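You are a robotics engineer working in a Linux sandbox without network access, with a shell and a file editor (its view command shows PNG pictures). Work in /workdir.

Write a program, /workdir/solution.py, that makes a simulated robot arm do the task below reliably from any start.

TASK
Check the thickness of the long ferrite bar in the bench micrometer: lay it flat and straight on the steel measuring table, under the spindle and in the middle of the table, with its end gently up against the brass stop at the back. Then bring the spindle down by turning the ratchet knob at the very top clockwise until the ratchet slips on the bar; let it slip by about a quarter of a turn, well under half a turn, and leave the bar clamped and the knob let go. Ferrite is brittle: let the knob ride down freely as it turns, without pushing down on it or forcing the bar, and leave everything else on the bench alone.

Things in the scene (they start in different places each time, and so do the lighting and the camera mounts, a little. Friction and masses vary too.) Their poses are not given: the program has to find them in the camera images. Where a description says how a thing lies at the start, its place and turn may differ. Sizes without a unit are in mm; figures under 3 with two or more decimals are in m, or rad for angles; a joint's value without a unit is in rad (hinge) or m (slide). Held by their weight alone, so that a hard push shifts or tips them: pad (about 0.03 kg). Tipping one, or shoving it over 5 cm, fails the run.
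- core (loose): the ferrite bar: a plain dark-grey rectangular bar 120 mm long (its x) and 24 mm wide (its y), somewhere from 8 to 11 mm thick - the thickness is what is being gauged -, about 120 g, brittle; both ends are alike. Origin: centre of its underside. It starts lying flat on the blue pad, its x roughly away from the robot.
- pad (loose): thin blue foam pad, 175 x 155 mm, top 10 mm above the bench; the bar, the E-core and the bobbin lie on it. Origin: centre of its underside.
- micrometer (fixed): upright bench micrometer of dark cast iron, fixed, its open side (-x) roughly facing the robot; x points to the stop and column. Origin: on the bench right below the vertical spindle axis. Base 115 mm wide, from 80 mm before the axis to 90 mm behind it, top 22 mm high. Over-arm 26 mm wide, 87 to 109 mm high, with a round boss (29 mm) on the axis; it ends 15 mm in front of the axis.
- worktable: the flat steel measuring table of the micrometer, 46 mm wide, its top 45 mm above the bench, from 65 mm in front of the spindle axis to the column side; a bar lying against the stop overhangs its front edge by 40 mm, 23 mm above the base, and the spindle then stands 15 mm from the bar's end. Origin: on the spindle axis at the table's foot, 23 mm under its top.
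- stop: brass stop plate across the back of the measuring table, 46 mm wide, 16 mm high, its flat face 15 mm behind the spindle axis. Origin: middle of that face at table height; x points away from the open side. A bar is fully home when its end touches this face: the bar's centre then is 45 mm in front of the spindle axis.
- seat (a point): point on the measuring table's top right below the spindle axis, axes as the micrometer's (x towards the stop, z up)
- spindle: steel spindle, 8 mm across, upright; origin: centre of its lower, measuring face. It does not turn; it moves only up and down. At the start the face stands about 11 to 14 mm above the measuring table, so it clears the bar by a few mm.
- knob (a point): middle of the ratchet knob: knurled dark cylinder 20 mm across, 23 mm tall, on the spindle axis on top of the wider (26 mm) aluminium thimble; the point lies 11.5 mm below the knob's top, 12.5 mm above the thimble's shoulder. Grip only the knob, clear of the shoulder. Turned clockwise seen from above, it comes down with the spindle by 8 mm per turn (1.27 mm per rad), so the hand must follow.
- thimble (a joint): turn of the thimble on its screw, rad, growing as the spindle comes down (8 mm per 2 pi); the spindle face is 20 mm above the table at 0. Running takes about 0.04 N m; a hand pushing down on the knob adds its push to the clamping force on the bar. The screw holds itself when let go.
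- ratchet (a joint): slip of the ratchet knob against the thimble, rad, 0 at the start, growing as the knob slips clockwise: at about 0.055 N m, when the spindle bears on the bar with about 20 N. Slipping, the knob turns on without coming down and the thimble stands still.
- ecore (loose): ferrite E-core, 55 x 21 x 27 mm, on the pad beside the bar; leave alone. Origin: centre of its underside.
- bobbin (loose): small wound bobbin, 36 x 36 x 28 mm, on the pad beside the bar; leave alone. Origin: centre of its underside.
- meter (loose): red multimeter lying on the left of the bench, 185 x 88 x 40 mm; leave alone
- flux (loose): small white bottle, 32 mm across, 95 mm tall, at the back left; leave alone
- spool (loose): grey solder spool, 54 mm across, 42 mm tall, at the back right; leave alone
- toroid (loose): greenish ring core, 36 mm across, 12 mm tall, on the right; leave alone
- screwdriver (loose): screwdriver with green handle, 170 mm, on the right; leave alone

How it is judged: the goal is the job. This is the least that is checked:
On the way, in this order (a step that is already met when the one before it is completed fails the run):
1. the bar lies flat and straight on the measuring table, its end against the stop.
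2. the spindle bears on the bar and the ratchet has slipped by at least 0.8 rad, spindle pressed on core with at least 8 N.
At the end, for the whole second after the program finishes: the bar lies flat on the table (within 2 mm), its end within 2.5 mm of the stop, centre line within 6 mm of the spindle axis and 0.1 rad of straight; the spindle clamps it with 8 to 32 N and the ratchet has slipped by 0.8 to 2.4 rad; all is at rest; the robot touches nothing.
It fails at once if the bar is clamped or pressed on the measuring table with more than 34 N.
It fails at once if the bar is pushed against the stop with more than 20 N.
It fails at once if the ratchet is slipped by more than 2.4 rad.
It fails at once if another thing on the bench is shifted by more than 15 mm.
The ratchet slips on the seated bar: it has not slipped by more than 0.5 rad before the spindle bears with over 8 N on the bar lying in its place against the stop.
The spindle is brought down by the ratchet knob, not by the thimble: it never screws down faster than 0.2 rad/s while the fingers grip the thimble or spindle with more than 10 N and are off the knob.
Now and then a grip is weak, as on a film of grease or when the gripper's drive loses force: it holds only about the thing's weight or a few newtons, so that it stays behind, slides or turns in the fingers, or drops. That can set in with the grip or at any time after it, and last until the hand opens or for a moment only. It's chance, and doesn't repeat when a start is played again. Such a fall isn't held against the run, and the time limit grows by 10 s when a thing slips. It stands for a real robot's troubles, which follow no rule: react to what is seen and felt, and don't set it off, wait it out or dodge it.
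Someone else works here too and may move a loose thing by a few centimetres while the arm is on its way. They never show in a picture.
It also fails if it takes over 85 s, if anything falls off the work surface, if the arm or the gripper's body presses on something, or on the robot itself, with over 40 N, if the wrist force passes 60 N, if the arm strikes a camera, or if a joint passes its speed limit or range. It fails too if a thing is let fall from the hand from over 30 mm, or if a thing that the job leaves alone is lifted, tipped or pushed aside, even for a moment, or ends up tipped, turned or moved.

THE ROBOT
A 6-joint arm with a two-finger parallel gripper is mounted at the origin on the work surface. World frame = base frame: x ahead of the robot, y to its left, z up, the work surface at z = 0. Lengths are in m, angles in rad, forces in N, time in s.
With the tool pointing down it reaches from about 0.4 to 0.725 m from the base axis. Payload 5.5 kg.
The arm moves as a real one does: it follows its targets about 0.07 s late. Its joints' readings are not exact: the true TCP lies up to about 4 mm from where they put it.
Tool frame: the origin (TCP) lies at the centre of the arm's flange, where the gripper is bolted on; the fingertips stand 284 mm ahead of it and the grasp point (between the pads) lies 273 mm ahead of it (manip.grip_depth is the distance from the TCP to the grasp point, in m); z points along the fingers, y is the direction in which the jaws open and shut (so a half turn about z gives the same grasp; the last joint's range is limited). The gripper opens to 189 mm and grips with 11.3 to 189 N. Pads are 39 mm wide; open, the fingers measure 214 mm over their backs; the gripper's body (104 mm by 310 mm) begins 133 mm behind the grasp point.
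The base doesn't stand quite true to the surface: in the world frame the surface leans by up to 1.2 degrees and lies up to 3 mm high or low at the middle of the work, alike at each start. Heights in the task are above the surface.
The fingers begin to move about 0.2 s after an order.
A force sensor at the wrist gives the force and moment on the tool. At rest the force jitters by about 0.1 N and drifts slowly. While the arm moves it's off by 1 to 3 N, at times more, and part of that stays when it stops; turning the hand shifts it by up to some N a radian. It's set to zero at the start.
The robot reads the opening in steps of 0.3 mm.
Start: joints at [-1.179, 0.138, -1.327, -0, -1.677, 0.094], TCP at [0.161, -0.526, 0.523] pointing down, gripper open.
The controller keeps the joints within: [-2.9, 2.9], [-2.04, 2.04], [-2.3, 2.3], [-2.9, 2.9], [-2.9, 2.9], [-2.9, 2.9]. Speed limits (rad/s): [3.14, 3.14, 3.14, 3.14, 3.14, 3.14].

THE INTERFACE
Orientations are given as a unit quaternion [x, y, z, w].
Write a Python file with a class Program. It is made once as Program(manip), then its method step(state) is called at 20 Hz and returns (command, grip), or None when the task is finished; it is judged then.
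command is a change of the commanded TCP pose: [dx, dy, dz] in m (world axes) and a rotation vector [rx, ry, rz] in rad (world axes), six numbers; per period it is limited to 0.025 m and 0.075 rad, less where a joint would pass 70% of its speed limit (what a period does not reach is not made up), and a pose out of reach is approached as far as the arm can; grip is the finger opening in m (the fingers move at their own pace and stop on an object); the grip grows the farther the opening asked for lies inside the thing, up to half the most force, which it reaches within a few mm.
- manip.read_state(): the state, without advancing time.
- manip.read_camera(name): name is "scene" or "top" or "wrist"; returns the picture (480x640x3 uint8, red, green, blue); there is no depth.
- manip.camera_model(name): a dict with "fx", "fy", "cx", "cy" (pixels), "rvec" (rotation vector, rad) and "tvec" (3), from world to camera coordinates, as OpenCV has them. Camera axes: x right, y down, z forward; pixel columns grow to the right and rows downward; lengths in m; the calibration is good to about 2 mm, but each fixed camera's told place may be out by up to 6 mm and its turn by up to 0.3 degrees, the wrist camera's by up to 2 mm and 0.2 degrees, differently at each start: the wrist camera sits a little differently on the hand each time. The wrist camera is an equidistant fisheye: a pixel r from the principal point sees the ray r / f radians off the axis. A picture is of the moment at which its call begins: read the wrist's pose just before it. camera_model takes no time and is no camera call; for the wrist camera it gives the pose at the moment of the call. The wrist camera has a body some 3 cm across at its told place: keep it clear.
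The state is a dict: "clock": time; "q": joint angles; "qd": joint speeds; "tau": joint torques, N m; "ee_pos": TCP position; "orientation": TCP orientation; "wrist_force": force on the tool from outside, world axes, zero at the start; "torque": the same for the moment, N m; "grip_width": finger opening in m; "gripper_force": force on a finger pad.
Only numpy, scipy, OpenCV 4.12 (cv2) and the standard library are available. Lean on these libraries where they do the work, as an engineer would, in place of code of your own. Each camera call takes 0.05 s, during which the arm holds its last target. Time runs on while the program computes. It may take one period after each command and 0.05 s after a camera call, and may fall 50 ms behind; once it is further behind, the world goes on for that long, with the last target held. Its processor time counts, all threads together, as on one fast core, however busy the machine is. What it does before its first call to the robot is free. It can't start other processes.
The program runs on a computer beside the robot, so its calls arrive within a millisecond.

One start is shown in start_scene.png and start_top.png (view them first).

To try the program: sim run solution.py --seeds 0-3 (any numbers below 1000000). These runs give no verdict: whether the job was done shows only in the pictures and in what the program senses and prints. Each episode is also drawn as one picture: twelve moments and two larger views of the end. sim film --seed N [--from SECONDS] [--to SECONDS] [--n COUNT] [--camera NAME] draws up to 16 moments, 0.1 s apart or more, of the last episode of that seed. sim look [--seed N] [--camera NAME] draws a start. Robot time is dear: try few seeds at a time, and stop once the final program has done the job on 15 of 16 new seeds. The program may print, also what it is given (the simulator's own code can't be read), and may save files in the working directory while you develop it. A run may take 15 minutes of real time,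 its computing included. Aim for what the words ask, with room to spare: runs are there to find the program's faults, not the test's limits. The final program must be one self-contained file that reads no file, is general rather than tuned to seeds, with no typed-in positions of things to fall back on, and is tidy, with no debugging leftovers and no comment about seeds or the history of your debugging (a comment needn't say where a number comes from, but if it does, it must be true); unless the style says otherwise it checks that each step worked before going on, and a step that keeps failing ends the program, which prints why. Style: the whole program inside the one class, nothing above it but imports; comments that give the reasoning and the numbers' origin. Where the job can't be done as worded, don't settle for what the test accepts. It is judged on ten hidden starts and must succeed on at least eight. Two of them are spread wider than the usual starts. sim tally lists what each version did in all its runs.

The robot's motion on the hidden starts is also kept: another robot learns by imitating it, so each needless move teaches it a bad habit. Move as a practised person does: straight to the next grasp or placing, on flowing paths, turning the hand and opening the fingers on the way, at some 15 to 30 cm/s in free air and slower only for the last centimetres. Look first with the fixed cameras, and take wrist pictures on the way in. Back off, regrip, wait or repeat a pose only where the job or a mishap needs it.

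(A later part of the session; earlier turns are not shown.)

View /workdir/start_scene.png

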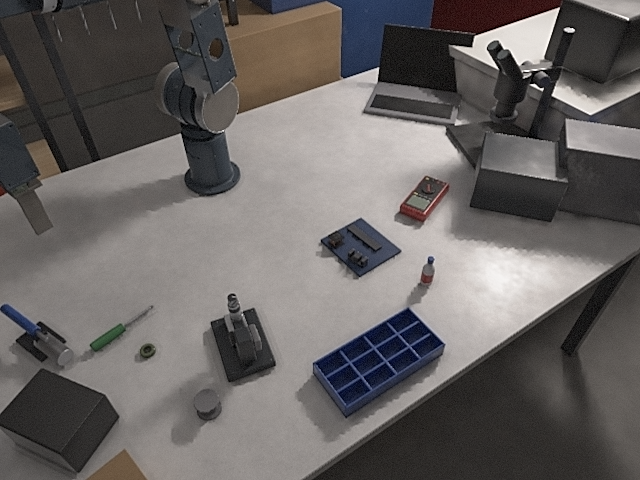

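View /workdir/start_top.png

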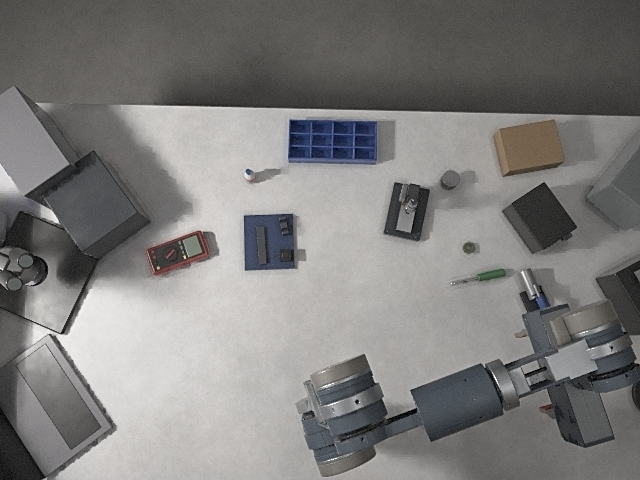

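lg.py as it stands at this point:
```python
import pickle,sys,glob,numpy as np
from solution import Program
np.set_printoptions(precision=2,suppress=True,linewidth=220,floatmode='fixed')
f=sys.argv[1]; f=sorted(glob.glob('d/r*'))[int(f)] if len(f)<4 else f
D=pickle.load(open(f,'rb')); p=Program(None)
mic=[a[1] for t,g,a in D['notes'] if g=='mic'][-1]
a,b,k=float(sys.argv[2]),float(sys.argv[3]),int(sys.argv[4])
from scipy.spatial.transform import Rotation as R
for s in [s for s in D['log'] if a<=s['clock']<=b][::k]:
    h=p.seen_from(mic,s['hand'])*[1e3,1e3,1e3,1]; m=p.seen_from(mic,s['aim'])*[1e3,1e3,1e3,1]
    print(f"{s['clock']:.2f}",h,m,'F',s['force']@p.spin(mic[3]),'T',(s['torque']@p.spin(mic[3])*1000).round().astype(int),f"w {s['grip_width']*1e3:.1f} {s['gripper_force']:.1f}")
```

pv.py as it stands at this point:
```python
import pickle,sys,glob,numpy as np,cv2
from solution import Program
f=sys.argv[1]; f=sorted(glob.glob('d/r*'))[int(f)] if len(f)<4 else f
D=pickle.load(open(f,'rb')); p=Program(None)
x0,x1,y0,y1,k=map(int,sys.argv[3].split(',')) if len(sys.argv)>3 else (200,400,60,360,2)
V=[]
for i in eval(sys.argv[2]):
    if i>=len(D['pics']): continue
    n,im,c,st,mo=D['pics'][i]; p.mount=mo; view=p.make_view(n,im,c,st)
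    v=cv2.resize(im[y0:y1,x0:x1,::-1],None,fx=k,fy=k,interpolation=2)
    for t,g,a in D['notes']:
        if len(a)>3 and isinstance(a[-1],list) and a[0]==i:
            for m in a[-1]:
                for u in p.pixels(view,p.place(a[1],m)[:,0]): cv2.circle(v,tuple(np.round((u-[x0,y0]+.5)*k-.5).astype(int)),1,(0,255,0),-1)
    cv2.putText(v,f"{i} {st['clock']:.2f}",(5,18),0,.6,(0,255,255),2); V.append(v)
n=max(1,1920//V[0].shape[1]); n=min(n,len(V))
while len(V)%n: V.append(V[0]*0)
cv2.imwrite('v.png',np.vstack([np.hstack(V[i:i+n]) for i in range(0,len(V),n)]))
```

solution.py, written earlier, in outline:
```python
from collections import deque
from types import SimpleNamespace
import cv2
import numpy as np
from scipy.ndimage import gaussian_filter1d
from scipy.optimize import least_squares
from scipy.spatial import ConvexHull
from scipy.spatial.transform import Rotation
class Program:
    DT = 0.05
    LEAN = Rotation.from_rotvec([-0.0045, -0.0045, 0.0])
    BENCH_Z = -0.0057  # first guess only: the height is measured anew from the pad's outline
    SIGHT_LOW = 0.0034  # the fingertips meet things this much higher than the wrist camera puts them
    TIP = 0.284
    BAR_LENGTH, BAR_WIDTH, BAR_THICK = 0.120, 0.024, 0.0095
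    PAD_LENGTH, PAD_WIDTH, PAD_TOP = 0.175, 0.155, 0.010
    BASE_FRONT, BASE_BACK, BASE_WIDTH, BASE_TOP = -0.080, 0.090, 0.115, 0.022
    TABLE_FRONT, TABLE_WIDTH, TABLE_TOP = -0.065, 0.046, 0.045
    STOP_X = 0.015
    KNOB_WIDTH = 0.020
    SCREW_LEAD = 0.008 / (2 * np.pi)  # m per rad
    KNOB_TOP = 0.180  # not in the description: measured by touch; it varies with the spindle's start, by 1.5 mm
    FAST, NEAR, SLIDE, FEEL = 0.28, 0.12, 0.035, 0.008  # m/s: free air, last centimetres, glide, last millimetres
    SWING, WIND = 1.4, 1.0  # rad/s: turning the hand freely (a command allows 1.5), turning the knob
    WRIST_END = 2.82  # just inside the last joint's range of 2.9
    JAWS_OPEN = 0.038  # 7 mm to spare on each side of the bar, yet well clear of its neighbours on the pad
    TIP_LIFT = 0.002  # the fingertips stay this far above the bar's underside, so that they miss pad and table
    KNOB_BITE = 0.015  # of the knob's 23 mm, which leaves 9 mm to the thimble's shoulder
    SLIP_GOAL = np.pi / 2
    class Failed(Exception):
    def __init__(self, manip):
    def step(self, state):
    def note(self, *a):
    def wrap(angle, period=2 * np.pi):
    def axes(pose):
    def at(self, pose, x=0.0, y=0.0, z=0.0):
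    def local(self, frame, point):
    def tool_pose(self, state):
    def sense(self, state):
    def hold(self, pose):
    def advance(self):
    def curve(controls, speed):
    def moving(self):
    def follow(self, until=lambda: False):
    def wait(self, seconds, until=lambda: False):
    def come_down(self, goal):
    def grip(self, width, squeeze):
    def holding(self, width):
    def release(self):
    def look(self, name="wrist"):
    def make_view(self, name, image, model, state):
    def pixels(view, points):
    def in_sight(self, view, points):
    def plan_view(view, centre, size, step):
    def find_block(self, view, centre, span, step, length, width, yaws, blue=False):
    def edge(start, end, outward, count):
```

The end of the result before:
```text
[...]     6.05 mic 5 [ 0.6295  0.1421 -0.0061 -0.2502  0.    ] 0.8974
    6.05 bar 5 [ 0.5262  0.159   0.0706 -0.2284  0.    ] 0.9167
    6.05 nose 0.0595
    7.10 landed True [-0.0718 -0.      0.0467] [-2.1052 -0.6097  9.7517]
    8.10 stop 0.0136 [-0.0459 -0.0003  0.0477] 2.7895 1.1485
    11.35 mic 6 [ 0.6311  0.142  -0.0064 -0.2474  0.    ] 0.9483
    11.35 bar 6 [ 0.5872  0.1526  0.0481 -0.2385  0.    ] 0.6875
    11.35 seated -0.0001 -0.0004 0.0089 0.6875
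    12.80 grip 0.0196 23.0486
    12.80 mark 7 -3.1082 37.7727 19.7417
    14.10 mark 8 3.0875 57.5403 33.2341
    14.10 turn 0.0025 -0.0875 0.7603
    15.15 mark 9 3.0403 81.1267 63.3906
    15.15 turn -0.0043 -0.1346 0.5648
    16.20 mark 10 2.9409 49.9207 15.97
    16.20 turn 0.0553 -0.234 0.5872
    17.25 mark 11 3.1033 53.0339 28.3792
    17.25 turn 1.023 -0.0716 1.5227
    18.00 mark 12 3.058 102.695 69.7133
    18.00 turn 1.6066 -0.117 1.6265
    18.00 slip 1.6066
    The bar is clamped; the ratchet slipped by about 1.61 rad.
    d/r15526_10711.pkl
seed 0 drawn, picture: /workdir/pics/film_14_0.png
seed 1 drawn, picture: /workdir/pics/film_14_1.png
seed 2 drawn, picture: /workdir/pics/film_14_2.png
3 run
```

```bash
cd /workdir; python3 lg.py d/r15517_10707.pkl 3.4 9.2 1;  python3 lg.py d/r15517_10707.pkl 11.4 20 2; python3 pv.py d/r15517_10707.pkl "range(6,13)" 250,350,230,330,4; cp v.png v1.png;  python3 pv.py d/r15517_10709.pkl "range(6,12)" 250,350,230,330,4; python3 -c "
import cv2,numpy as np
cv2.imwrite('v.png',np.vstack([cv2.imread('v1.png'),cv2.imread('v.png')]))"
```

View /workdir/v.png

```text
Traceback (most recent call last):
  File "/workdir/lg.py", line 10, in <module>
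    h=p.seen_from(mic,s['hand'])*[1e3,1e3,1e3,1]; m=p.seen_from(mic,s['aim'])*[1e3,1e3,1e3,1]
      ^^^^^^^^^^^
AttributeError: 'Program' object has no attribute 'seen_from'
Traceback (most recent call last):
  File "/workdir/lg.py", line 10, in <module>
    h=p.seen_from(mic,s['hand'])*[1e3,1e3,1e3,1]; m=p.seen_from(mic,s['aim'])*[1e3,1e3,1e3,1]
      ^^^^^^^^^^^
AttributeError: 'Program' object has no attribute 'seen_from'
```

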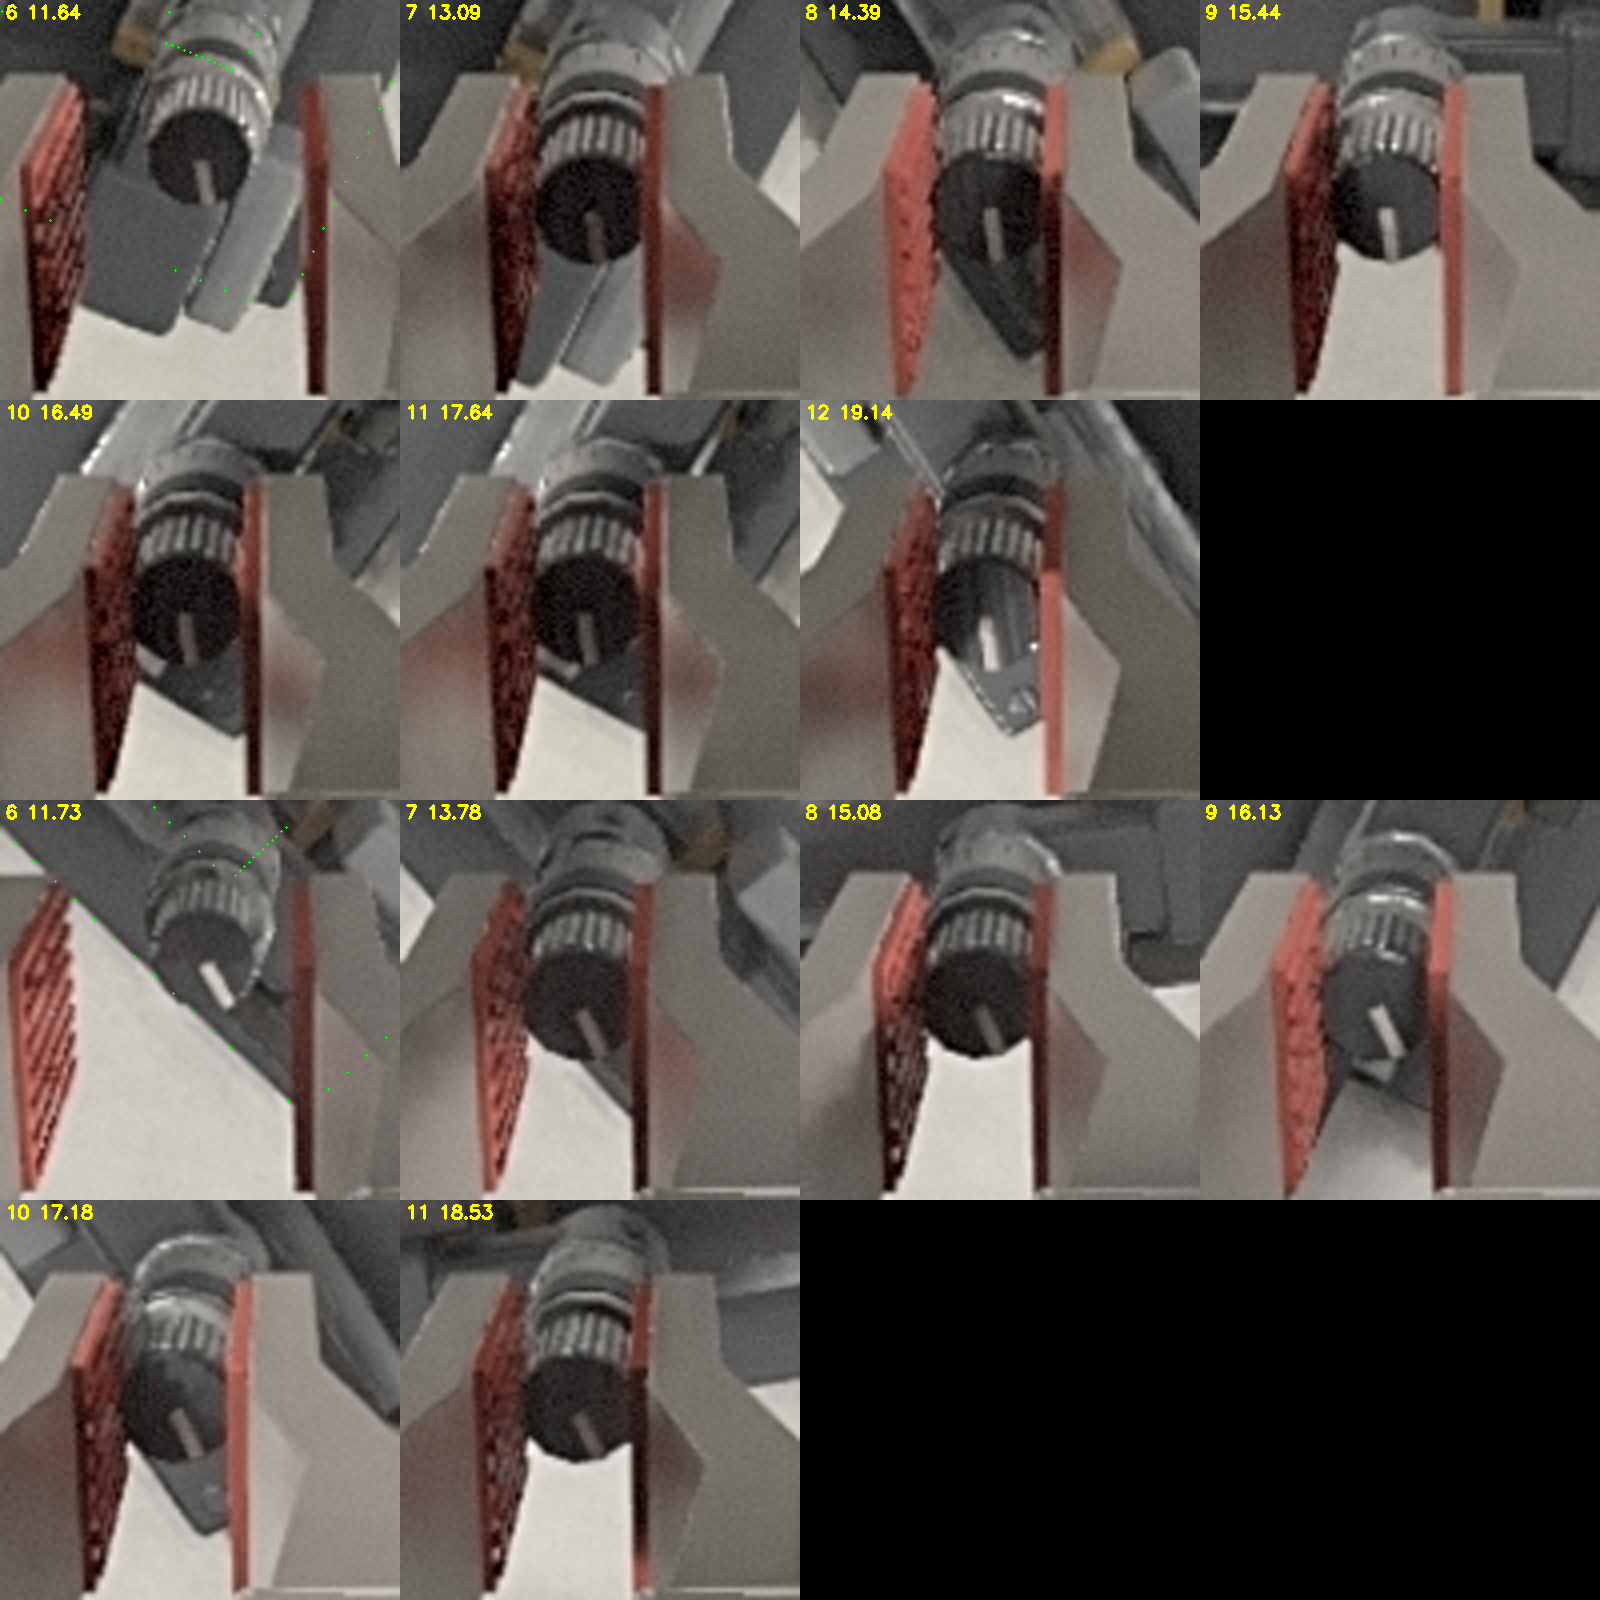

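```bash
cd /workdir; cat > lg.py <<'E'
import pickle,sys,glob,numpy as np
from solution import Program
np.set_printoptions(precision=2,suppress=True,linewidth=220,floatmode='fixed')
f=sys.argv[1]; f=sorted(glob.glob('d/r*'))[int(f)] if len(f)<4 else f
D=pickle.load(open(f,'rb')); p=Program(None)
mic=[a[1] for t,g,a in D['notes'] if g=='mic'][-1]
a,b,k=float(sys.argv[2]),float(sys.argv[3]),int(sys.argv[4])
for s in [s for s in D['log'] if a<=s['clock']<=b][::k]:
    h=np.r_[p.local(mic,s['hand'])*1e3,s['hand'][3]-mic[3]]; m=p.local(mic,s['aim'])*1e3
    print(f"{s['clock']:.2f}",h,m,'F',(s['force']@p.axes(mic)).round(1),f"Tz {s['torque'][2]*1e3:.0f} w {s['grip_width']*1e3:.1f} {s['gripper_force']:.0f}")
E
python3 lg.py d/r15526_10711.pkl 2.7 9.2 1;  python3 lg.py d/r15526_10711.pkl 9.2 20 3; python3 lg.py d/r15517_10709.pkl 11.5 14.5 2
```

```text
2.70 [ -11.02 -370.94   79.62   -0.84] [ -14.27 -377.70   60.72] F [-0.20 -0.20 -1.70] Tz 4 w 38.0 0
2.75 [ -11.99 -372.47   72.16   -0.84] [ -14.13 -378.65   55.48] F [-0.60  0.90 -1.70] Tz -1 w 38.0 0
2.85 [ -13.18 -374.67   62.86   -0.83] [ -13.75 -379.24   50.82] F [-1.20  1.90  1.40] Tz -9 w 38.0 0
2.90 [ -12.92 -376.08   59.01   -0.83] [ -13.49 -379.56   46.55] F [-0.90  0.30  0.90] Tz 9 w 38.0 0
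2.95 [ -12.62 -377.30   54.20   -0.83] [ -13.45 -379.67   42.43] F [ 0.20 -0.80  0.30] Tz 6 w 38.0 0
3.00 [ -12.61 -378.11   49.35   -0.83] [ -13.54 -379.63   38.27] F [ 0.60 -0.50  0.10] Tz 9 w 38.0 0
3.05 [ -12.77 -378.62   44.74   -0.83] [ -13.66 -379.54   34.03] F [ 0.40 -0.90  0.20] Tz 6 w 38.0 0
3.10 [ -13.00 -378.91   40.28   -0.83] [ -13.76 -379.47   29.89] F [ 0.10  0.20 -0.30] Tz -4 w 38.0 0
3.15 [ -13.23 -379.06   35.88   -0.83] [ -13.80 -379.44   26.15] F [ 0.70 -0.00  0.50] Tz 7 w 38.0 0
3.20 [ -13.43 -379.14   31.60   -0.83] [ -13.81 -379.44   22.93] F [-0.20 -0.30 -0.10] Tz -5 w 38.0 0
3.25 [ -13.60 -379.21   27.64   -0.83] [ -13.81 -379.44   20.18] F [-0.20 -0.30 -0.50] Tz 7 w 38.0 0
3.30 [ -13.72 -379.29   24.19   -0.83] [ -13.81 -379.44   17.83] F [ 0.40 -0.40 -0.50] Tz 4 w 38.0 0
3.35 [ -13.77 -379.36   21.25   -0.83] [ -13.81 -379.44   15.86] F [ 0.60 -0.40 -0.10] Tz -7 w 38.0 0
3.40 [ -13.78 -379.43   18.78   -0.83] [ -13.81 -379.44   14.26] F [ 0.10 -0.00 -0.20] Tz 1 w 38.0 0
3.45 [ -13.78 -379.47   16.72   -0.83] [ -13.81 -379.44   13.08] F [-0.30  0.10 -0.30] Tz -1 w 38.0 0
3.50 [ -13.77 -379.50   15.05   -0.83] [ -13.81 -379.44   12.33] F [ 0.10  0.00 -0.20] Tz 15 w 38.0 0
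3.55 [ -13.77 -379.52   13.78   -0.83] [ -13.81 -379.44   11.95] F [ 0.30  0.00 -0.30] Tz 7 w 38.0 0
3.60 [ -13.76 -379.54   12.94   -0.83] [ -13.81 -379.44   11.82] F [ 0.00 -0.00 -0.10] Tz 2 w 38.0 0
3.65 [ -13.75 -379.55   12.47   -0.83] [ -13.81 -379.44   11.80] F [ 0.10 -0.20 -0.30] Tz 4 w 38.0 0
3.70 [ -13.73 -379.56   12.29   -0.83] [ -13.81 -379.44   11.80] F [-0.00 -0.10  0.10] Tz 3 w 38.0 0
3.75 [ -13.70 -379.57   12.26   -0.83] [ -13.81 -379.44   11.80] F [-0.00  0.00  0.40] Tz 5 w 38.0 0
3.80 [ -13.69 -379.58   12.26   -0.83] [ -13.81 -379.44   11.80] F [0.20 0.00 0.40] Tz 11 w 38.0 0
3.85 [ -13.69 -379.58   12.26   -0.84] [ -13.81 -379.44   11.80] F [0.10 0.10 0.30] Tz 5 w 38.0 0
3.90 [ -13.69 -379.58   12.26   -0.84] [ -13.81 -379.44   11.80] F [ 0.10 -0.10  0.20] Tz -4 w 38.0 0
3.95 [ -13.69 -379.59   12.26   -0.84] [ -13.81 -379.44   11.80] F [0.20 0.10 0.40] Tz -15 w 31.4 0
4.00 [ -13.69 -379.58   12.26   -0.84] [ -13.81 -379.44   11.80] F [-0.20 -0.10  0.40] Tz 7 w 24.8 0
4.05 [ -13.69 -379.58   12.26   -0.84] [ -13.81 -379.44   11.80] F [ 0.10 -0.10  0.70] Tz -3 w 23.3 91
4.10 [ -13.69 -379.58   12.26   -0.84] [ -13.81 -379.44   11.80] F [ 0.00 -0.20  0.50] Tz -14 w 23.3 94
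4.15 [ -13.69 -379.58   12.26   -0.84] [ -13.81 -379.44   12.06] F [-0.10  0.10  0.60] Tz -1 w 23.3 94
4.20 [ -13.69 -379.58   12.26   -0.84] [ -13.81 -379.44   13.24] F [-0.10 -0.10  0.50] Tz -15 w 23.3 94
4.25 [ -13.69 -379.58   12.26   -0.84] [ -13.81 -379.44   16.08] F [-0.10 -0.10  0.30] Tz -10 w 23.3 94
4.30 [ -13.69 -379.58   12.26   -0.84] [ -13.89 -379.25   21.11] F [ 0.10 -0.20  0.50] Tz -9 w 23.3 94
4.35 [ -14.95 -379.50   12.45   -0.84] [ -14.34 -378.29   28.24] F [ 1.60 -0.00 -4.20] Tz -3 w 23.3 94
4.40 [ -18.20 -379.31   14.60   -0.84] [ -15.51 -375.73   36.69] F [-2.10  0.00 -7.10] Tz -0 w 23.3 94
4.45 [ -20.08 -379.15   20.52   -0.84] [ -17.74 -370.83   45.22] F [-1.20 -2.00 -5.30] Tz -11 w 23.3 94
4.50 [ -20.54 -377.59   29.28   -0.83] [ -21.11 -363.29   52.69] F [-0.90 -2.30 -1.40] Tz -24 w 23.3 94
4.55 [ -21.16 -373.55   39.01   -0.82] [ -25.46 -353.39   58.55] F [ 1.30 -3.10 -1.00] Tz -17 w 23.3 94
4.60 [ -22.36 -366.78   48.48   -0.79] [ -30.45 -341.82   62.83] F [-0.80 -3.10 -1.60] Tz -17 w 23.3 94
4.65 [ -22.54 -357.78   57.94   -0.76] [ -35.67 -329.40   65.84] F [ 3.50 -3.20  3.90] Tz -15 w 23.3 94
4.70 [ -24.99 -346.88   64.52   -0.73] [ -40.87 -316.64   68.01] F [ 2.20 -2.50  3.40] Tz -5 w 23.3 94
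4.75 [ -29.51 -334.53   68.55   -0.69] [ -45.98 -303.73   69.66] F [ 1.30 -0.60  0.80] Tz -16 w 23.3 94
4.80 [ -34.64 -321.62   71.14   -0.65] [ -50.97 -290.73   70.96] F [ 0.50  0.80 -0.80] Tz -10 w 23.3 94
4.85 [ -39.78 -308.49   72.97   -0.61] [ -55.83 -277.65   71.99] F [-0.10  1.10 -1.60] Tz 3 w 23.3 94
4.90 [ -44.83 -295.26   74.35   -0.58] [ -60.55 -264.50   72.80] F [-0.10 -0.30 -1.00] Tz 5 w 23.3 94
4.95 [ -49.75 -281.96   75.42   -0.54] [ -65.11 -251.29   73.43] F [-0.30  0.20 -1.90] Tz 7 w 23.3 94
5.00 [ -54.52 -268.61   76.27   -0.50] [ -69.52 -238.01   73.92] F [-0.90 -0.60 -3.70] Tz -10 w 23.3 94
5.05 [ -59.14 -255.21   76.94   -0.46] [ -73.75 -224.68   74.27] F [-1.30  0.10 -1.80] Tz -8 w 23.3 94
5.10 [ -63.61 -241.76   77.44   -0.43] [ -77.81 -211.29   74.52] F [ 1.20 -0.50 -2.80] Tz -1 w 23.3 94
5.15 [ -67.92 -228.25   77.82   -0.39] [ -81.68 -197.84   74.66] F [-0.80 -0.90 -1.80] Tz 4 w 23.3 94
5.20 [ -72.05 -214.69   78.07   -0.36] [ -85.34 -184.34   74.71] F [ 0.20  0.30 -2.80] Tz -6 w 23.3 94
5.25 [ -76.00 -201.08   78.22   -0.32] [ -88.76 -170.77   74.68] F [ 0.50  1.10 -1.00] Tz -6 w 23.3 94
5.30 [ -79.69 -187.59   78.31   -0.29] [ -91.94 -157.14   74.57] F [-0.70  0.60 -2.50] Tz -7 w 23.3 94
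5.35 [ -83.14 -174.11   78.31   -0.26] [ -94.84 -143.46   74.39] F [-0.20  0.60 -2.00] Tz -16 w 23.3 94
5.40 [ -86.61 -160.48   78.37   -0.23] [ -97.46 -129.72   74.15] F [-0.30  2.20 -1.40] Tz 11 w 23.3 94
5.45 [ -90.49 -147.09   78.22   -0.20] [ -99.74 -115.92   73.86] F [0.50 0.30 0.60] Tz 2 w 23.3 94
5.50 [ -95.17 -134.17   76.74   -0.17] [-101.67 -102.08   73.51] F [-3.80 -0.60 -2.50] Tz -8 w 23.3 94
5.55 [ -98.95 -121.01   75.45   -0.14] [-103.19  -88.19   73.12] F [-2.50  0.10 -2.00] Tz -1 w 23.3 94
5.60 [-101.50 -107.44   74.81   -0.12] [-104.24  -74.26   72.68] F [-1.70  1.70 -1.00] Tz -5 w 23.3 94
5.65 [-103.32  -93.69   74.37   -0.09] [-104.75  -60.32   72.19] F [-1.30  0.90 -2.10] Tz -7 w 23.3 94
5.70 [-104.54  -79.83   73.95   -0.07] [-104.65  -46.37   71.68] F [-0.20  0.70 -1.30] Tz -1 w 23.3 94
5.75 [-105.14  -65.90   73.51   -0.05] [-104.21  -32.84   71.11] F [-0.00  0.10 -1.30] Tz -3 w 23.3 94
5.85 [-105.16  -47.29   72.78   -0.03] [-104.02  -20.69   70.40] F [-1.80 -6.70 -1.10] Tz -18 w 23.3 94
5.90 [-104.27  -37.60   72.45   -0.02] [-104.38  -10.95   69.41] F [ 1.30 -2.90 -0.80] Tz -15 w 23.3 94
5.95 [-103.87  -26.13   71.81   -0.01] [-105.13   -4.27   67.99] F [ 0.10  1.90 -1.60] Tz 5 w 23.3 94
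6.00 [-104.23  -16.09   70.86   -0.00] [-105.77   -0.58   66.09] F [ 0.50  3.20 -1.10] Tz -0 w 23.3 94
6.05 [-105.36   -8.77   69.49    0.00] [-105.71    0.83   63.72] F [-0.80  4.50  0.40] Tz -0 w 23.3 94
6.15 [-106.87   -2.66   66.71    0.01] [-104.60    0.98   61.08] F [-1.00  1.20 -0.40] Tz -8 w 23.3 94
6.20 [-106.38   -1.20   65.04    0.01] [-102.57    0.77   58.43] F [-0.80  2.00 -0.50] Tz -5 w 23.3 94
6.25 [-105.27   -0.27   62.60    0.01] [-100.21    0.53   56.01] F [-0.30 -0.50 -0.90] Tz 0 w 23.3 94
6.30 [-103.88    0.67   59.86    0.01] [-97.97   0.30  54.01] F [-0.60  1.50 -1.70] Tz 5 w 23.3 94
6.35 [-101.89    1.08   57.25    0.01] [-95.93   0.11  52.50] F [-0.90  2.20 -1.70] Tz -1 w 23.3 94
6.40 [-99.64   1.08  55.01   0.00] [-94.04   0.00  51.44] F [-0.60  0.40 -2.30] Tz -3 w 23.3 94
6.45 [-97.42   0.91  53.28   0.00] [-92.25  -0.03  50.72] F [ 0.20  0.70 -1.50] Tz -4 w 23.3 94
6.50 [-95.30   0.70  52.05  -0.00] [-90.52  -0.04  50.20] F [-0.10  0.20 -1.90] Tz -12 w 23.3 94
6.55 [-93.26   0.52  51.24  -0.00] [-88.81  -0.04  49.76] F [ 0.30  0.70 -1.90] Tz -15 w 23.3 94
6.60 [-91.30   0.39  50.69  -0.00] [-87.11  -0.05  49.36] F [-0.40 -0.10 -1.80] Tz -11 w 23.3 94
6.65 [-89.39   0.27  50.28  -0.00] [-85.41  -0.05  48.95] F [-0.30  0.20 -2.00] Tz -14 w 23.3 94
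6.70 [-87.53   0.17  49.90  -0.00] [-83.70  -0.06  48.54] F [ 0.10  0.90 -1.70] Tz -12 w 23.3 94
6.75 [-85.71   0.08  49.52  -0.00] [-82.00  -0.06  48.13] F [ 0.30  1.00 -1.50] Tz -7 w 23.3 94
6.80 [-83.92  -0.01  49.12  -0.00] [-80.30  -0.06  47.72] F [ 0.50  1.10 -1.50] Tz -0 w 23.3 94
6.85 [-82.16  -0.08  48.71  -0.00] [-78.60  -0.07  47.31] F [ 0.20  0.60 -0.90] Tz -0 w 23.3 94
6.90 [-80.41  -0.14  48.29  -0.00] [-76.90  -0.07  46.90] F [-0.30  0.60 -1.20] Tz 9 w 23.3 94
6.95 [-78.68  -0.18  47.88  -0.00] [-75.20  -0.08  46.49] F [-0.10  0.70 -1.40] Tz -11 w 23.3 94
7.00 [-76.96  -0.21  47.46  -0.00] [-73.50  -0.08  46.08] F [ 0.20  0.80 -1.30] Tz -7 w 23.3 94
7.05 [-75.24  -0.24  47.05  -0.00] [-71.80  -0.09  45.69] F [-0.30  0.70 -1.30] Tz -7 w 23.3 94
7.10 [-73.33  -0.09  46.94  -0.00] [-70.11  -0.09  47.54] F [-2.60  0.40  8.10] Tz -14 w 23.3 95
7.15 [-71.28   0.16  46.99  -0.00] [-68.44  -0.10  47.54] F [ 0.10  0.90 -0.90] Tz -6 w 23.3 94
7.20 [-68.92   0.60  47.48  -0.00] [-66.77  -0.10  47.54] F [-0.00  0.40 -1.00] Tz -11 w 23.3 94
7.25 [-66.66   1.00  47.92  -0.00] [-65.09  -0.11  47.54] F [ 0.20  0.90 -0.80] Tz -6 w 23.3 94
7.30 [-65.16   0.85  48.03  -0.00] [-63.39  -0.11  47.54] F [ 0.00  0.80 -0.90] Tz -3 w 23.3 94
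7.35 [-63.90   0.54  47.99  -0.00] [-61.66  -0.12  47.54] F [-0.90  0.70 -1.40] Tz -4 w 23.3 94
7.40 [-62.52   0.31  47.94  -0.00] [-59.92  -0.12  47.54] F [-0.60  0.60 -1.40] Tz 3 w 23.3 94
7.45 [-61.01   0.16  47.93  -0.00] [-58.17  -0.13  47.54] F [-0.20  0.50 -1.30] Tz -4 w 23.3 94
7.50 [-59.41   0.05  47.93  -0.00] [-56.42  -0.13  47.54] F [-0.20  0.70 -1.30] Tz -12 w 23.3 94
7.55 [-57.77  -0.03  47.94  -0.00] [-54.70  -0.14  47.54] F [-0.00  0.60 -1.10] Tz -14 w 23.3 94
7.60 [-56.11  -0.09  47.96  -0.00] [-53.09  -0.14  47.54] F [-0.20  0.60 -1.00] Tz 3 w 23.3 94
7.65 [-54.46  -0.15  47.97  -0.00] [-51.69  -0.14  47.54] F [-0.30  0.30 -1.30] Tz -0 w 23.3 94
7.70 [-52.89  -0.20  47.97  -0.00] [-50.58  -0.15  47.54] F [-0.10  0.90 -1.60] Tz -7 w 23.3 94
7.75 [-51.49  -0.23  47.97  -0.00] [-49.75  -0.15  47.54] F [-0.10  0.60 -1.90] Tz -10 w 23.3 94
7.80 [-50.34  -0.27  47.98  -0.00] [-49.16  -0.15  47.54] F [-0.20  0.60 -1.20] Tz -6 w 23.3 94
7.85 [-49.46  -0.29  47.98  -0.00] [-48.71  -0.15  47.54] F [-0.20  0.40 -1.40] Tz -14 w 23.3 94
7.90 [-48.83  -0.31  47.99  -0.00] [-48.30  -0.15  47.54] F [-0.50  0.30 -1.60] Tz -9 w 23.3 94
7.95 [-48.36  -0.32  48.01  -0.00] [-47.90  -0.15  47.54] F [-0.30  0.60 -1.30] Tz -2 w 23.3 94
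8.00 [-47.97  -0.32  48.02  -0.00] [-47.50  -0.16  47.54] F [-0.00  0.60 -1.20] Tz -2 w 23.3 94
8.05 [-47.59  -0.32  48.03  -0.00] [-47.10  -0.16  47.54] F [-0.20  0.70 -1.10] Tz 5 w 23.3 94
8.10 [-47.45  -0.41  47.98  -0.00] [-47.45  -0.41  47.54] F [-3.00  0.80 -0.50] Tz 47 w 23.3 94
8.15 [-47.44  -0.57  47.87  -0.00] [-47.45  -0.41  47.54] F [-3.10  1.20 -1.00] Tz 55 w 23.3 94
8.20 [-47.43  -0.61  47.87  -0.00] [-47.45  -0.41  47.54] F [-4.40  1.50 -1.00] Tz 64 w 23.3 94
8.25 [-47.43  -0.61  47.88  -0.00] [-47.45  -0.41  47.54] F [-4.70  1.40 -1.00] Tz 73 w 23.3 94
8.30 [-47.44  -0.61  47.87  -0.00] [-47.45  -0.41  47.54] F [-4.70  1.50 -0.90] Tz 59 w 23.3 94
8.35 [-47.34  -0.67  47.89  -0.00] [-47.45  -0.41  47.54] F [ 0.10  0.80 -0.30] Tz 12 w 29.7 0
8.40 [-47.30  -0.75  47.89  -0.00] [-47.45  -0.41  47.80] F [-0.80  0.40 -0.40] Tz -6 w 35.1 0
8.45 [-47.28  -0.79  47.89  -0.00] [-47.45  -0.41  48.98] F [-0.30  0.40 -0.40] Tz -7 w 36.9 0
8.50 [-47.26  -0.81  47.89  -0.00] [-47.61  -0.41  51.85] F [-0.20  0.70 -0.40] Tz 1 w 37.7 0
8.55 [-47.19  -0.77  48.28  -0.00] [-48.33  -0.40  56.95] F [ 0.40  1.10 -1.10] Tz 1 w 38.0 0
8.60 [-47.67  -1.11  49.79  -0.00] [-50.08  -0.38  64.36] F [ 0.80  1.00 -3.80] Tz 3 w 38.0 0
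8.65 [-48.57  -1.75  53.81  -0.00] [-53.13  -0.34  73.63] F [ 0.70  0.80 -3.90] Tz 7 w 38.0 0
8.70 [-49.77  -2.52  60.68  -0.00] [-57.32  -0.28  84.06] F [ 2.10 -0.20 -3.20] Tz -7 w 38.0 0
8.75 [-52.02  -2.84  69.87  -0.00] [-61.93  -0.22  95.05] F [ 2.20  0.60 -2.70] Tz -2 w 38.0 0
8.80 [-55.38  -2.82  80.38  -0.00] [-66.06  -0.16 106.41] F [ 1.00  0.40 -0.10] Tz 0 w 38.0 0
8.85 [-59.46  -2.70  91.52   0.00] [-69.03  -0.12 118.13] F [-0.80  0.30 -0.10] Tz -32 w 38.0 0
8.90 [-63.45  -2.59 103.01   0.02] [-70.70  -0.10 130.19] F [-1.10  1.20  0.10] Tz -26 w 38.0 0
8.95 [-66.63  -2.49 114.80   0.05] [-71.38  -0.09 142.51] F [-2.70  0.30 -0.90] Tz -28 w 38.0 0
9.00 [-68.66  -2.42 126.84   0.09] [-71.53  -0.09 154.97] F [-3.20  0.40 -0.20] Tz -16 w 38.0 0
9.05 [-69.67  -2.38 139.10   0.14] [-71.51  -0.09 167.31] F [-1.00 -0.10  0.30] Tz -8 w 38.0 0
9.10 [-70.01  -2.36 151.47   0.19] [-71.39  -0.09 178.93] F [-1.00 -0.00 -0.10] Tz -9 w 38.0 0
9.15 [-70.02  -2.36 163.75   0.25] [-71.06  -0.09 188.91] F [ 0.90 -0.20 -0.20] Tz 3 w 38.0 0
9.20 [-69.86  -2.34 175.48   0.31] [-70.40  -0.09 196.48] F [ 0.50  1.70 -0.40] Tz -3 w 38.0 0
9.20 [-69.86  -2.34 175.48   0.31] [-70.40  -0.09 196.48] F [ 0.50  1.70 -0.40] Tz -3 w 38.0 0
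9.35 [-68.03  -1.24 201.93   0.50] [-66.50  -0.10 204.38] F [-0.00  1.20  4.80] Tz -5 w 38.0 0
9.50 [-64.28   0.06 207.68   0.71] [-61.47  -0.12 203.83] F [-0.70  0.20 -0.20] Tz -3 w 38.0 0
9.65 [-59.55   0.10 206.83   0.92] [-56.43  -0.13 203.11] F [0.20 0.10 0.30] Tz 3 w 38.0 0
9.80 [-54.54   0.07 206.10   1.13] [-51.38  -0.14 202.39] F [-0.60  0.10 -0.20] Tz -5 w 38.0 0
9.95 [-49.49   0.02 205.41   1.34] [-46.33  -0.16 201.67] F [-1.20  0.20 -0.30] Tz 19 w 38.0 0
10.10 [-44.46  -0.04 204.71   1.55] [-41.29  -0.17 200.95] F [-0.80  0.30 -0.30] Tz -3 w 38.0 0
10.25 [-39.44  -0.10 204.01   1.76] [-36.24  -0.19 200.23] F [-1.10 -0.70  0.30] Tz 13 w 38.0 0
10.40 [-34.42  -0.15 203.32   1.97] [-31.20  -0.20 199.50] F [-2.20  0.20 -0.30] Tz 16 w 38.0 0
10.55 [-29.41  -0.20 202.61   2.18] [-26.15  -0.21 198.78] F [-1.30  0.80 -0.50] Tz 14 w 38.0 0
10.70 [-24.40  -0.24 201.91   2.39] [-21.10  -0.23 198.06] F [-1.30  1.60 -0.10] Tz 19 w 38.0 0
10.85 [-19.40  -0.27 201.21   2.60] [-16.06  -0.24 197.34] F [-1.70 -0.70  0.30] Tz 18 w 38.0 0
11.00 [-14.40  -0.30 200.50   2.81] [-11.01  -0.26 196.62] F [-1.50 -0.30 -0.10] Tz 8 w 38.0 0
11.15 [ -9.39  -0.32 199.79   3.02] [ -6.00  -0.27 195.91] F [-1.90 -0.10 -0.20] Tz 19 w 38.0 0
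11.30 [ -4.59  -0.33 199.09   3.22] [ -2.36  -0.28 195.39] F [-1.60 -0.50  0.30] Tz 37 w 38.0 0
11.50 [ -1.62  -0.37 198.52   3.34] [ -1.17  -0.22 193.07] F [-1.30 -0.70  0.40] Tz 26 w 38.0 0
11.65 [ -0.51  -0.31 196.39   3.36] [ -0.25  -0.05 184.98] F [-1.70 -2.50  0.20] Tz 23 w 38.0 0
11.80 [  1.55   1.15 187.48   3.36] [  0.00   0.00 176.75] F [-1.50 -0.50  0.40] Tz 16 w 38.0 0
11.95 [  0.59   0.50 177.05   3.36] [  0.00   0.00 169.55] F [-1.00 -0.60  0.90] Tz 7 w 38.0 0
12.10 [  0.03   0.17 169.26   3.36] [  0.00   0.00 165.50] F [-1.10 -0.40 -0.80] Tz 17 w 38.0 0
12.25 [ -0.21   0.02 165.86   3.36] [  0.00   0.00 165.00] F [-0.80 -0.50 -0.50] Tz 22 w 38.0 0
12.40 [ -0.24   0.01 165.52   3.36] [  0.00   0.00 165.00] F [-1.00 -0.60  0.10] Tz 18 w 38.0 0
12.55 [ -0.25   0.00 165.48   3.36] [  0.00   0.00 165.00] F [-1.10 -1.00  0.20] Tz 2 w 31.4 0
12.70 [ -0.30   0.33 165.43   3.36] [  0.00   0.00 165.00] F [-1.90  2.20  3.20] Tz 35 w 19.6 14
12.90 [ -0.31   0.35 165.43   3.36] [  0.00   0.00 165.00] F [-1.80  1.70  3.30] Tz 38 w 19.6 23
13.05 [ -0.31   0.35 165.43   3.33] [  0.00   0.00 165.00] F [-1.60  1.90  2.40] Tz 64 w 19.6 23
13.20 [ -0.33   0.35 165.40   3.24] [  0.00   0.00 164.83] F [-1.30  1.30 -2.60] Tz 68 w 19.6 23
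13.35 [ -0.34   0.33 165.13   3.09] [  0.00   0.00 164.62] F [-1.60  1.50  0.90] Tz 57 w 19.6 23
13.50 [ -0.38   0.31 164.97   2.94] [  0.00   0.00 164.55] F [-1.30  1.30  0.20] Tz 50 w 19.6 23
13.65 [ -0.39   0.30 164.79   2.79] [  0.00   0.00 164.40] F [-1.20  1.00  0.50] Tz 45 w 19.6 23
13.80 [ -0.41   0.29 164.59   2.64] [  0.00   0.00 164.22] F [-1.80  0.70  0.10] Tz 48 w 19.6 23
13.95 [ -0.41   0.29 164.40   2.49] [  0.00   0.00 164.10] F [-2.10  1.30  0.30] Tz 50 w 19.6 23
14.10 [ -0.42   0.28 164.22   2.34] [  0.00   0.00 163.96] F [-1.00  1.00 -0.20] Tz 48 w 19.6 23
14.30 [ -0.43   0.28 164.02   2.19] [  0.00   0.00 163.79] F [-1.70  1.90 -0.30] Tz 56 w 19.6 23
14.45 [ -0.43   0.27 163.82   2.04] [  0.00   0.00 163.64] F [-2.30  1.20  0.50] Tz 45 w 19.6 23
14.60 [ -0.45   0.27 163.63   1.89] [  0.00   0.00 163.52] F [-2.80  1.50  0.70] Tz 50 w 19.6 23
14.75 [ -0.46   0.27 163.45   1.74] [  0.00   0.00 163.42] F [-2.10  1.30  0.30] Tz 45 w 19.6 23
14.90 [ -0.47   0.26 163.26   1.59] [  0.00   0.00 163.23] F [-2.40  1.50  0.10] Tz 43 w 19.6 23
15.05 [ -0.47   0.26 163.07   1.44] [  0.00   0.00 163.11] F [-2.60  1.40  0.10] Tz 47 w 19.6 23
15.25 [ -0.48   0.26 162.86   1.28] [  0.00   0.00 162.95] F [-3.30  1.90 -0.60] Tz 84 w 19.6 23
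15.40 [ -0.48   0.26 162.69   1.14] [  0.00   0.00 162.82] F [-2.70  1.70  0.30] Tz 32 w 19.6 23
15.55 [ -0.50   0.25 162.51   0.99] [  0.00   0.00 162.65] F [-2.70  2.00 -0.60] Tz 40 w 19.6 23
15.70 [ -0.50   0.26 162.32   0.84] [  0.00   0.00 162.49] F [-2.50  2.30  0.30] Tz 30 w 19.6 23
15.85 [ -0.52   0.25 162.13   0.69] [  0.00   0.00 162.34] F [-2.80  2.50 -0.40] Tz 39 w 19.6 23
16.00 [ -0.53   0.25 161.94   0.54] [  0.00   0.00 162.11] F [-2.50  1.60 -0.90] Tz 35 w 19.6 23
16.15 [ -0.51   0.26 161.79   0.39] [  0.00   0.00 161.99] F [-3.00  1.80  0.10] Tz 60 w 19.6 23
16.35 [ -0.50   0.27 161.71   0.24] [  0.00   0.00 161.94] F [-1.90  2.40  2.20] Tz 64 w 19.6 23
16.50 [ -0.50   0.27 161.71   0.09] [  0.00   0.00 161.90] F [-2.20  1.90  1.20] Tz 61 w 19.6 23
16.65 [ -0.50   0.27 161.71  -0.06] [  0.00   0.00 161.88] F [-2.50  2.30  1.30] Tz 46 w 19.6 23
16.80 [ -0.51   0.27 161.71  -0.21] [  0.00   0.00 161.88] F [-3.20  2.10  1.20] Tz 58 w 19.6 23
16.95 [ -0.51   0.28 161.71  -0.36] [  0.00   0.00 161.88] F [-2.20  2.60  1.50] Tz 70 w 19.6 23
17.10 [ -0.51   0.28 161.71  -0.51] [  0.00   0.00 161.88] F [-2.50  4.10  1.20] Tz 53 w 19.6 23
17.25 [ -0.51   0.28 161.71  -0.66] [  0.00   0.00 161.88] F [-2.40  3.50  1.10] Tz 50 w 19.6 23
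17.45 [ -0.51   0.29 161.71  -0.81] [  0.00   0.00 161.88] F [-2.20  3.30  0.40] Tz 61 w 19.6 23
17.60 [ -0.51   0.29 161.71  -0.96] [  0.00   0.00 161.88] F [-1.50  3.20  1.90] Tz 69 w 19.6 23
17.75 [ -0.50   0.29 161.71  -1.11] [  0.00   0.00 161.88] F [-2.70  2.60  0.00] Tz 63 w 19.6 23
17.90 [ -0.50   0.30 161.71  -1.21] [  0.00   0.00 161.88] F [-2.40  2.90  1.30] Tz 60 w 19.6 23
18.10 [ -0.50   0.29 161.71  -1.24] [  0.00   0.00 161.88] F [-2.10  3.40  1.30] Tz 65 w 19.6 23
18.25 [ -0.50   0.30 161.71  -1.24] [  0.00   0.00 161.88] F [-2.00  3.30  1.50] Tz 79 w 19.6 23
18.40 [ -0.48   0.25 161.72  -1.24] [  0.00   0.00 162.74] F [-0.10  0.30  0.10] Tz 0 w 36.6 0
18.55 [ -0.93  -0.03 161.74  -1.24] [  0.00   0.00 171.74] F [-0.20  0.50 -2.50] Tz 12 w 38.0 0
18.70 [ -1.98  -0.75 173.11  -1.25] [  0.00   0.00 187.73] F [ 0.30 -0.80 -0.30] Tz -0 w 38.0 0
18.85 [ -0.66  -0.06 190.57  -1.25] [  0.00   0.00 196.14] F [0.60 0.30 1.60] Tz -3 w 38.0 0
19.00 [  0.07  -0.34 197.04  -1.25] [  0.00   0.00 196.88] F [-0.10 -0.20  0.40] Tz -1 w 38.0 0
19.15 [  0.03  -0.45 197.13  -1.25] [  0.00   0.00 196.88] F [-0.20 -0.30 -0.10] Tz 10 w 38.0 0
11.53 [-12.92   1.02 199.80   2.11] [ -7.59   0.98 195.95] F [-2.80  2.50 -0.10] Tz 22 w 38.0 0
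11.63 [ -8.11   1.05 199.11   2.25] [ -3.63   0.98 195.38] F [-3.50  3.20  0.10] Tz 32 w 38.0 0
11.73 [ -4.05   1.08 198.49   2.36] [ -1.59   0.96 194.94] F [-2.30  2.40 -0.10] Tz 48 w 38.0 0
11.88 [ -1.66   1.09 198.03   2.43] [ -0.91   0.74 192.85] F [-2.90  3.20  1.00] Tz 34 w 38.0 0
11.98 [ -1.69   1.24 196.45   2.45] [ -0.41   0.33 187.88] F [-3.50  2.40 -0.10] Tz 25 w 38.0 0
12.08 [  1.37   0.13 194.21   2.45] [ -0.06   0.05 181.89] F [-1.40  2.30  1.60] Tz 26 w 38.0 0
12.18 [  2.12  -0.11 187.31   2.45] [ -0.00  -0.00 176.66] F [-2.60  3.00  0.30] Tz 21 w 38.0 0
12.28 [  1.34   0.20 180.11   2.45] [ -0.00  -0.00 171.71] F [-2.70  2.80 -0.40] Tz 12 w 38.0 0
12.38 [  0.75   0.45 174.03   2.45] [ -0.00  -0.00 167.61] F [-2.70  2.60 -0.50] Tz 15 w 38.0 0
12.48 [  0.38   0.60 169.17   2.45] [ -0.00  -0.00 165.48] F [-3.20  3.10 -0.20] Tz 9 w 38.0 0
12.58 [  0.16   0.70 166.40   2.45] [ -0.00  -0.00 165.01] F [-2.60  3.10 -0.60] Tz 23 w 38.0 0
12.68 [  0.08   0.73 165.59   2.45] [ -0.00  -0.00 165.00] F [-2.80  2.90  0.20] Tz 15 w 38.0 0
12.78 [  0.07   0.73 165.50   2.45] [ -0.00  -0.00 165.00] F [-2.90  3.10  0.30] Tz 14 w 38.0 0
12.88 [  0.07   0.74 165.47   2.45] [ -0.00  -0.00 165.00] F [-2.70  2.90  0.30] Tz 17 w 38.0 0
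12.98 [  0.05   0.74 165.44   2.45] [ -0.00  -0.00 165.00] F [-2.70  2.90  0.20] Tz 9 w 38.0 0
13.08 [  0.04   0.75 165.42   2.45] [ -0.00  -0.00 165.00] F [-2.90  3.10  0.30] Tz 18 w 38.0 0
13.18 [  0.03   0.75 165.41   2.45] [ -0.00  -0.00 165.00] F [-2.80  3.00  0.30] Tz 11 w 38.0 0
13.28 [  0.02   0.75 165.40   2.45] [ -0.00  -0.00 165.00] F [-2.80  3.00  0.30] Tz 8 w 38.0 0
13.38 [  0.03   0.75 165.40   2.45] [ -0.00  -0.00 165.00] F [-2.80  3.30  0.40] Tz 8 w 38.0 0
13.48 [  0.02   0.75 165.39   2.45] [ -0.00  -0.00 165.00] F [-2.90  2.80  0.30] Tz 11 w 38.0 0
13.58 [  0.03   0.75 165.40   2.45] [ -0.00  -0.00 165.00] F [-3.10  3.00  0.30] Tz -0 w 23.3 0
13.68 [  0.05   0.77 165.40   2.45] [ -0.00  -0.00 165.00] F [-1.20  4.80  1.20] Tz 26 w 19.6 14
13.78 [  0.05   0.78 165.40   2.45] [ -0.00  -0.00 165.00] F [-1.20  5.10  1.40] Tz 19 w 19.6 23
13.93 [  0.05   0.78 165.40   2.45] [ -0.00  -0.00 165.00] F [-1.20  5.20  1.40] Tz 59 w 19.6 23
14.03 [  0.05   0.78 165.39   2.43] [ -0.00  -0.00 164.95] F [-1.00  4.90  0.20] Tz 71 w 19.6 23
14.13 [  0.04   0.78 165.38   2.37] [ -0.00  -0.00 164.75] F [-1.10  4.90 -2.40] Tz 81 w 19.6 23
14.23 [  0.10   0.75 165.19   2.29] [ -0.00  -0.00 164.58] F [-2.30  5.10  1.90] Tz 48 w 19.6 23
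14.33 [  0.13   0.74 165.07   2.19] [ -0.00  -0.00 164.56] F [-2.20  5.10  1.70] Tz 58 w 19.6 23
14.43 [  0.11   0.75 164.96   2.09] [ -0.00  -0.00 164.45] F [-1.50  5.70 -0.20] Tz 65 w 19.6 23
```

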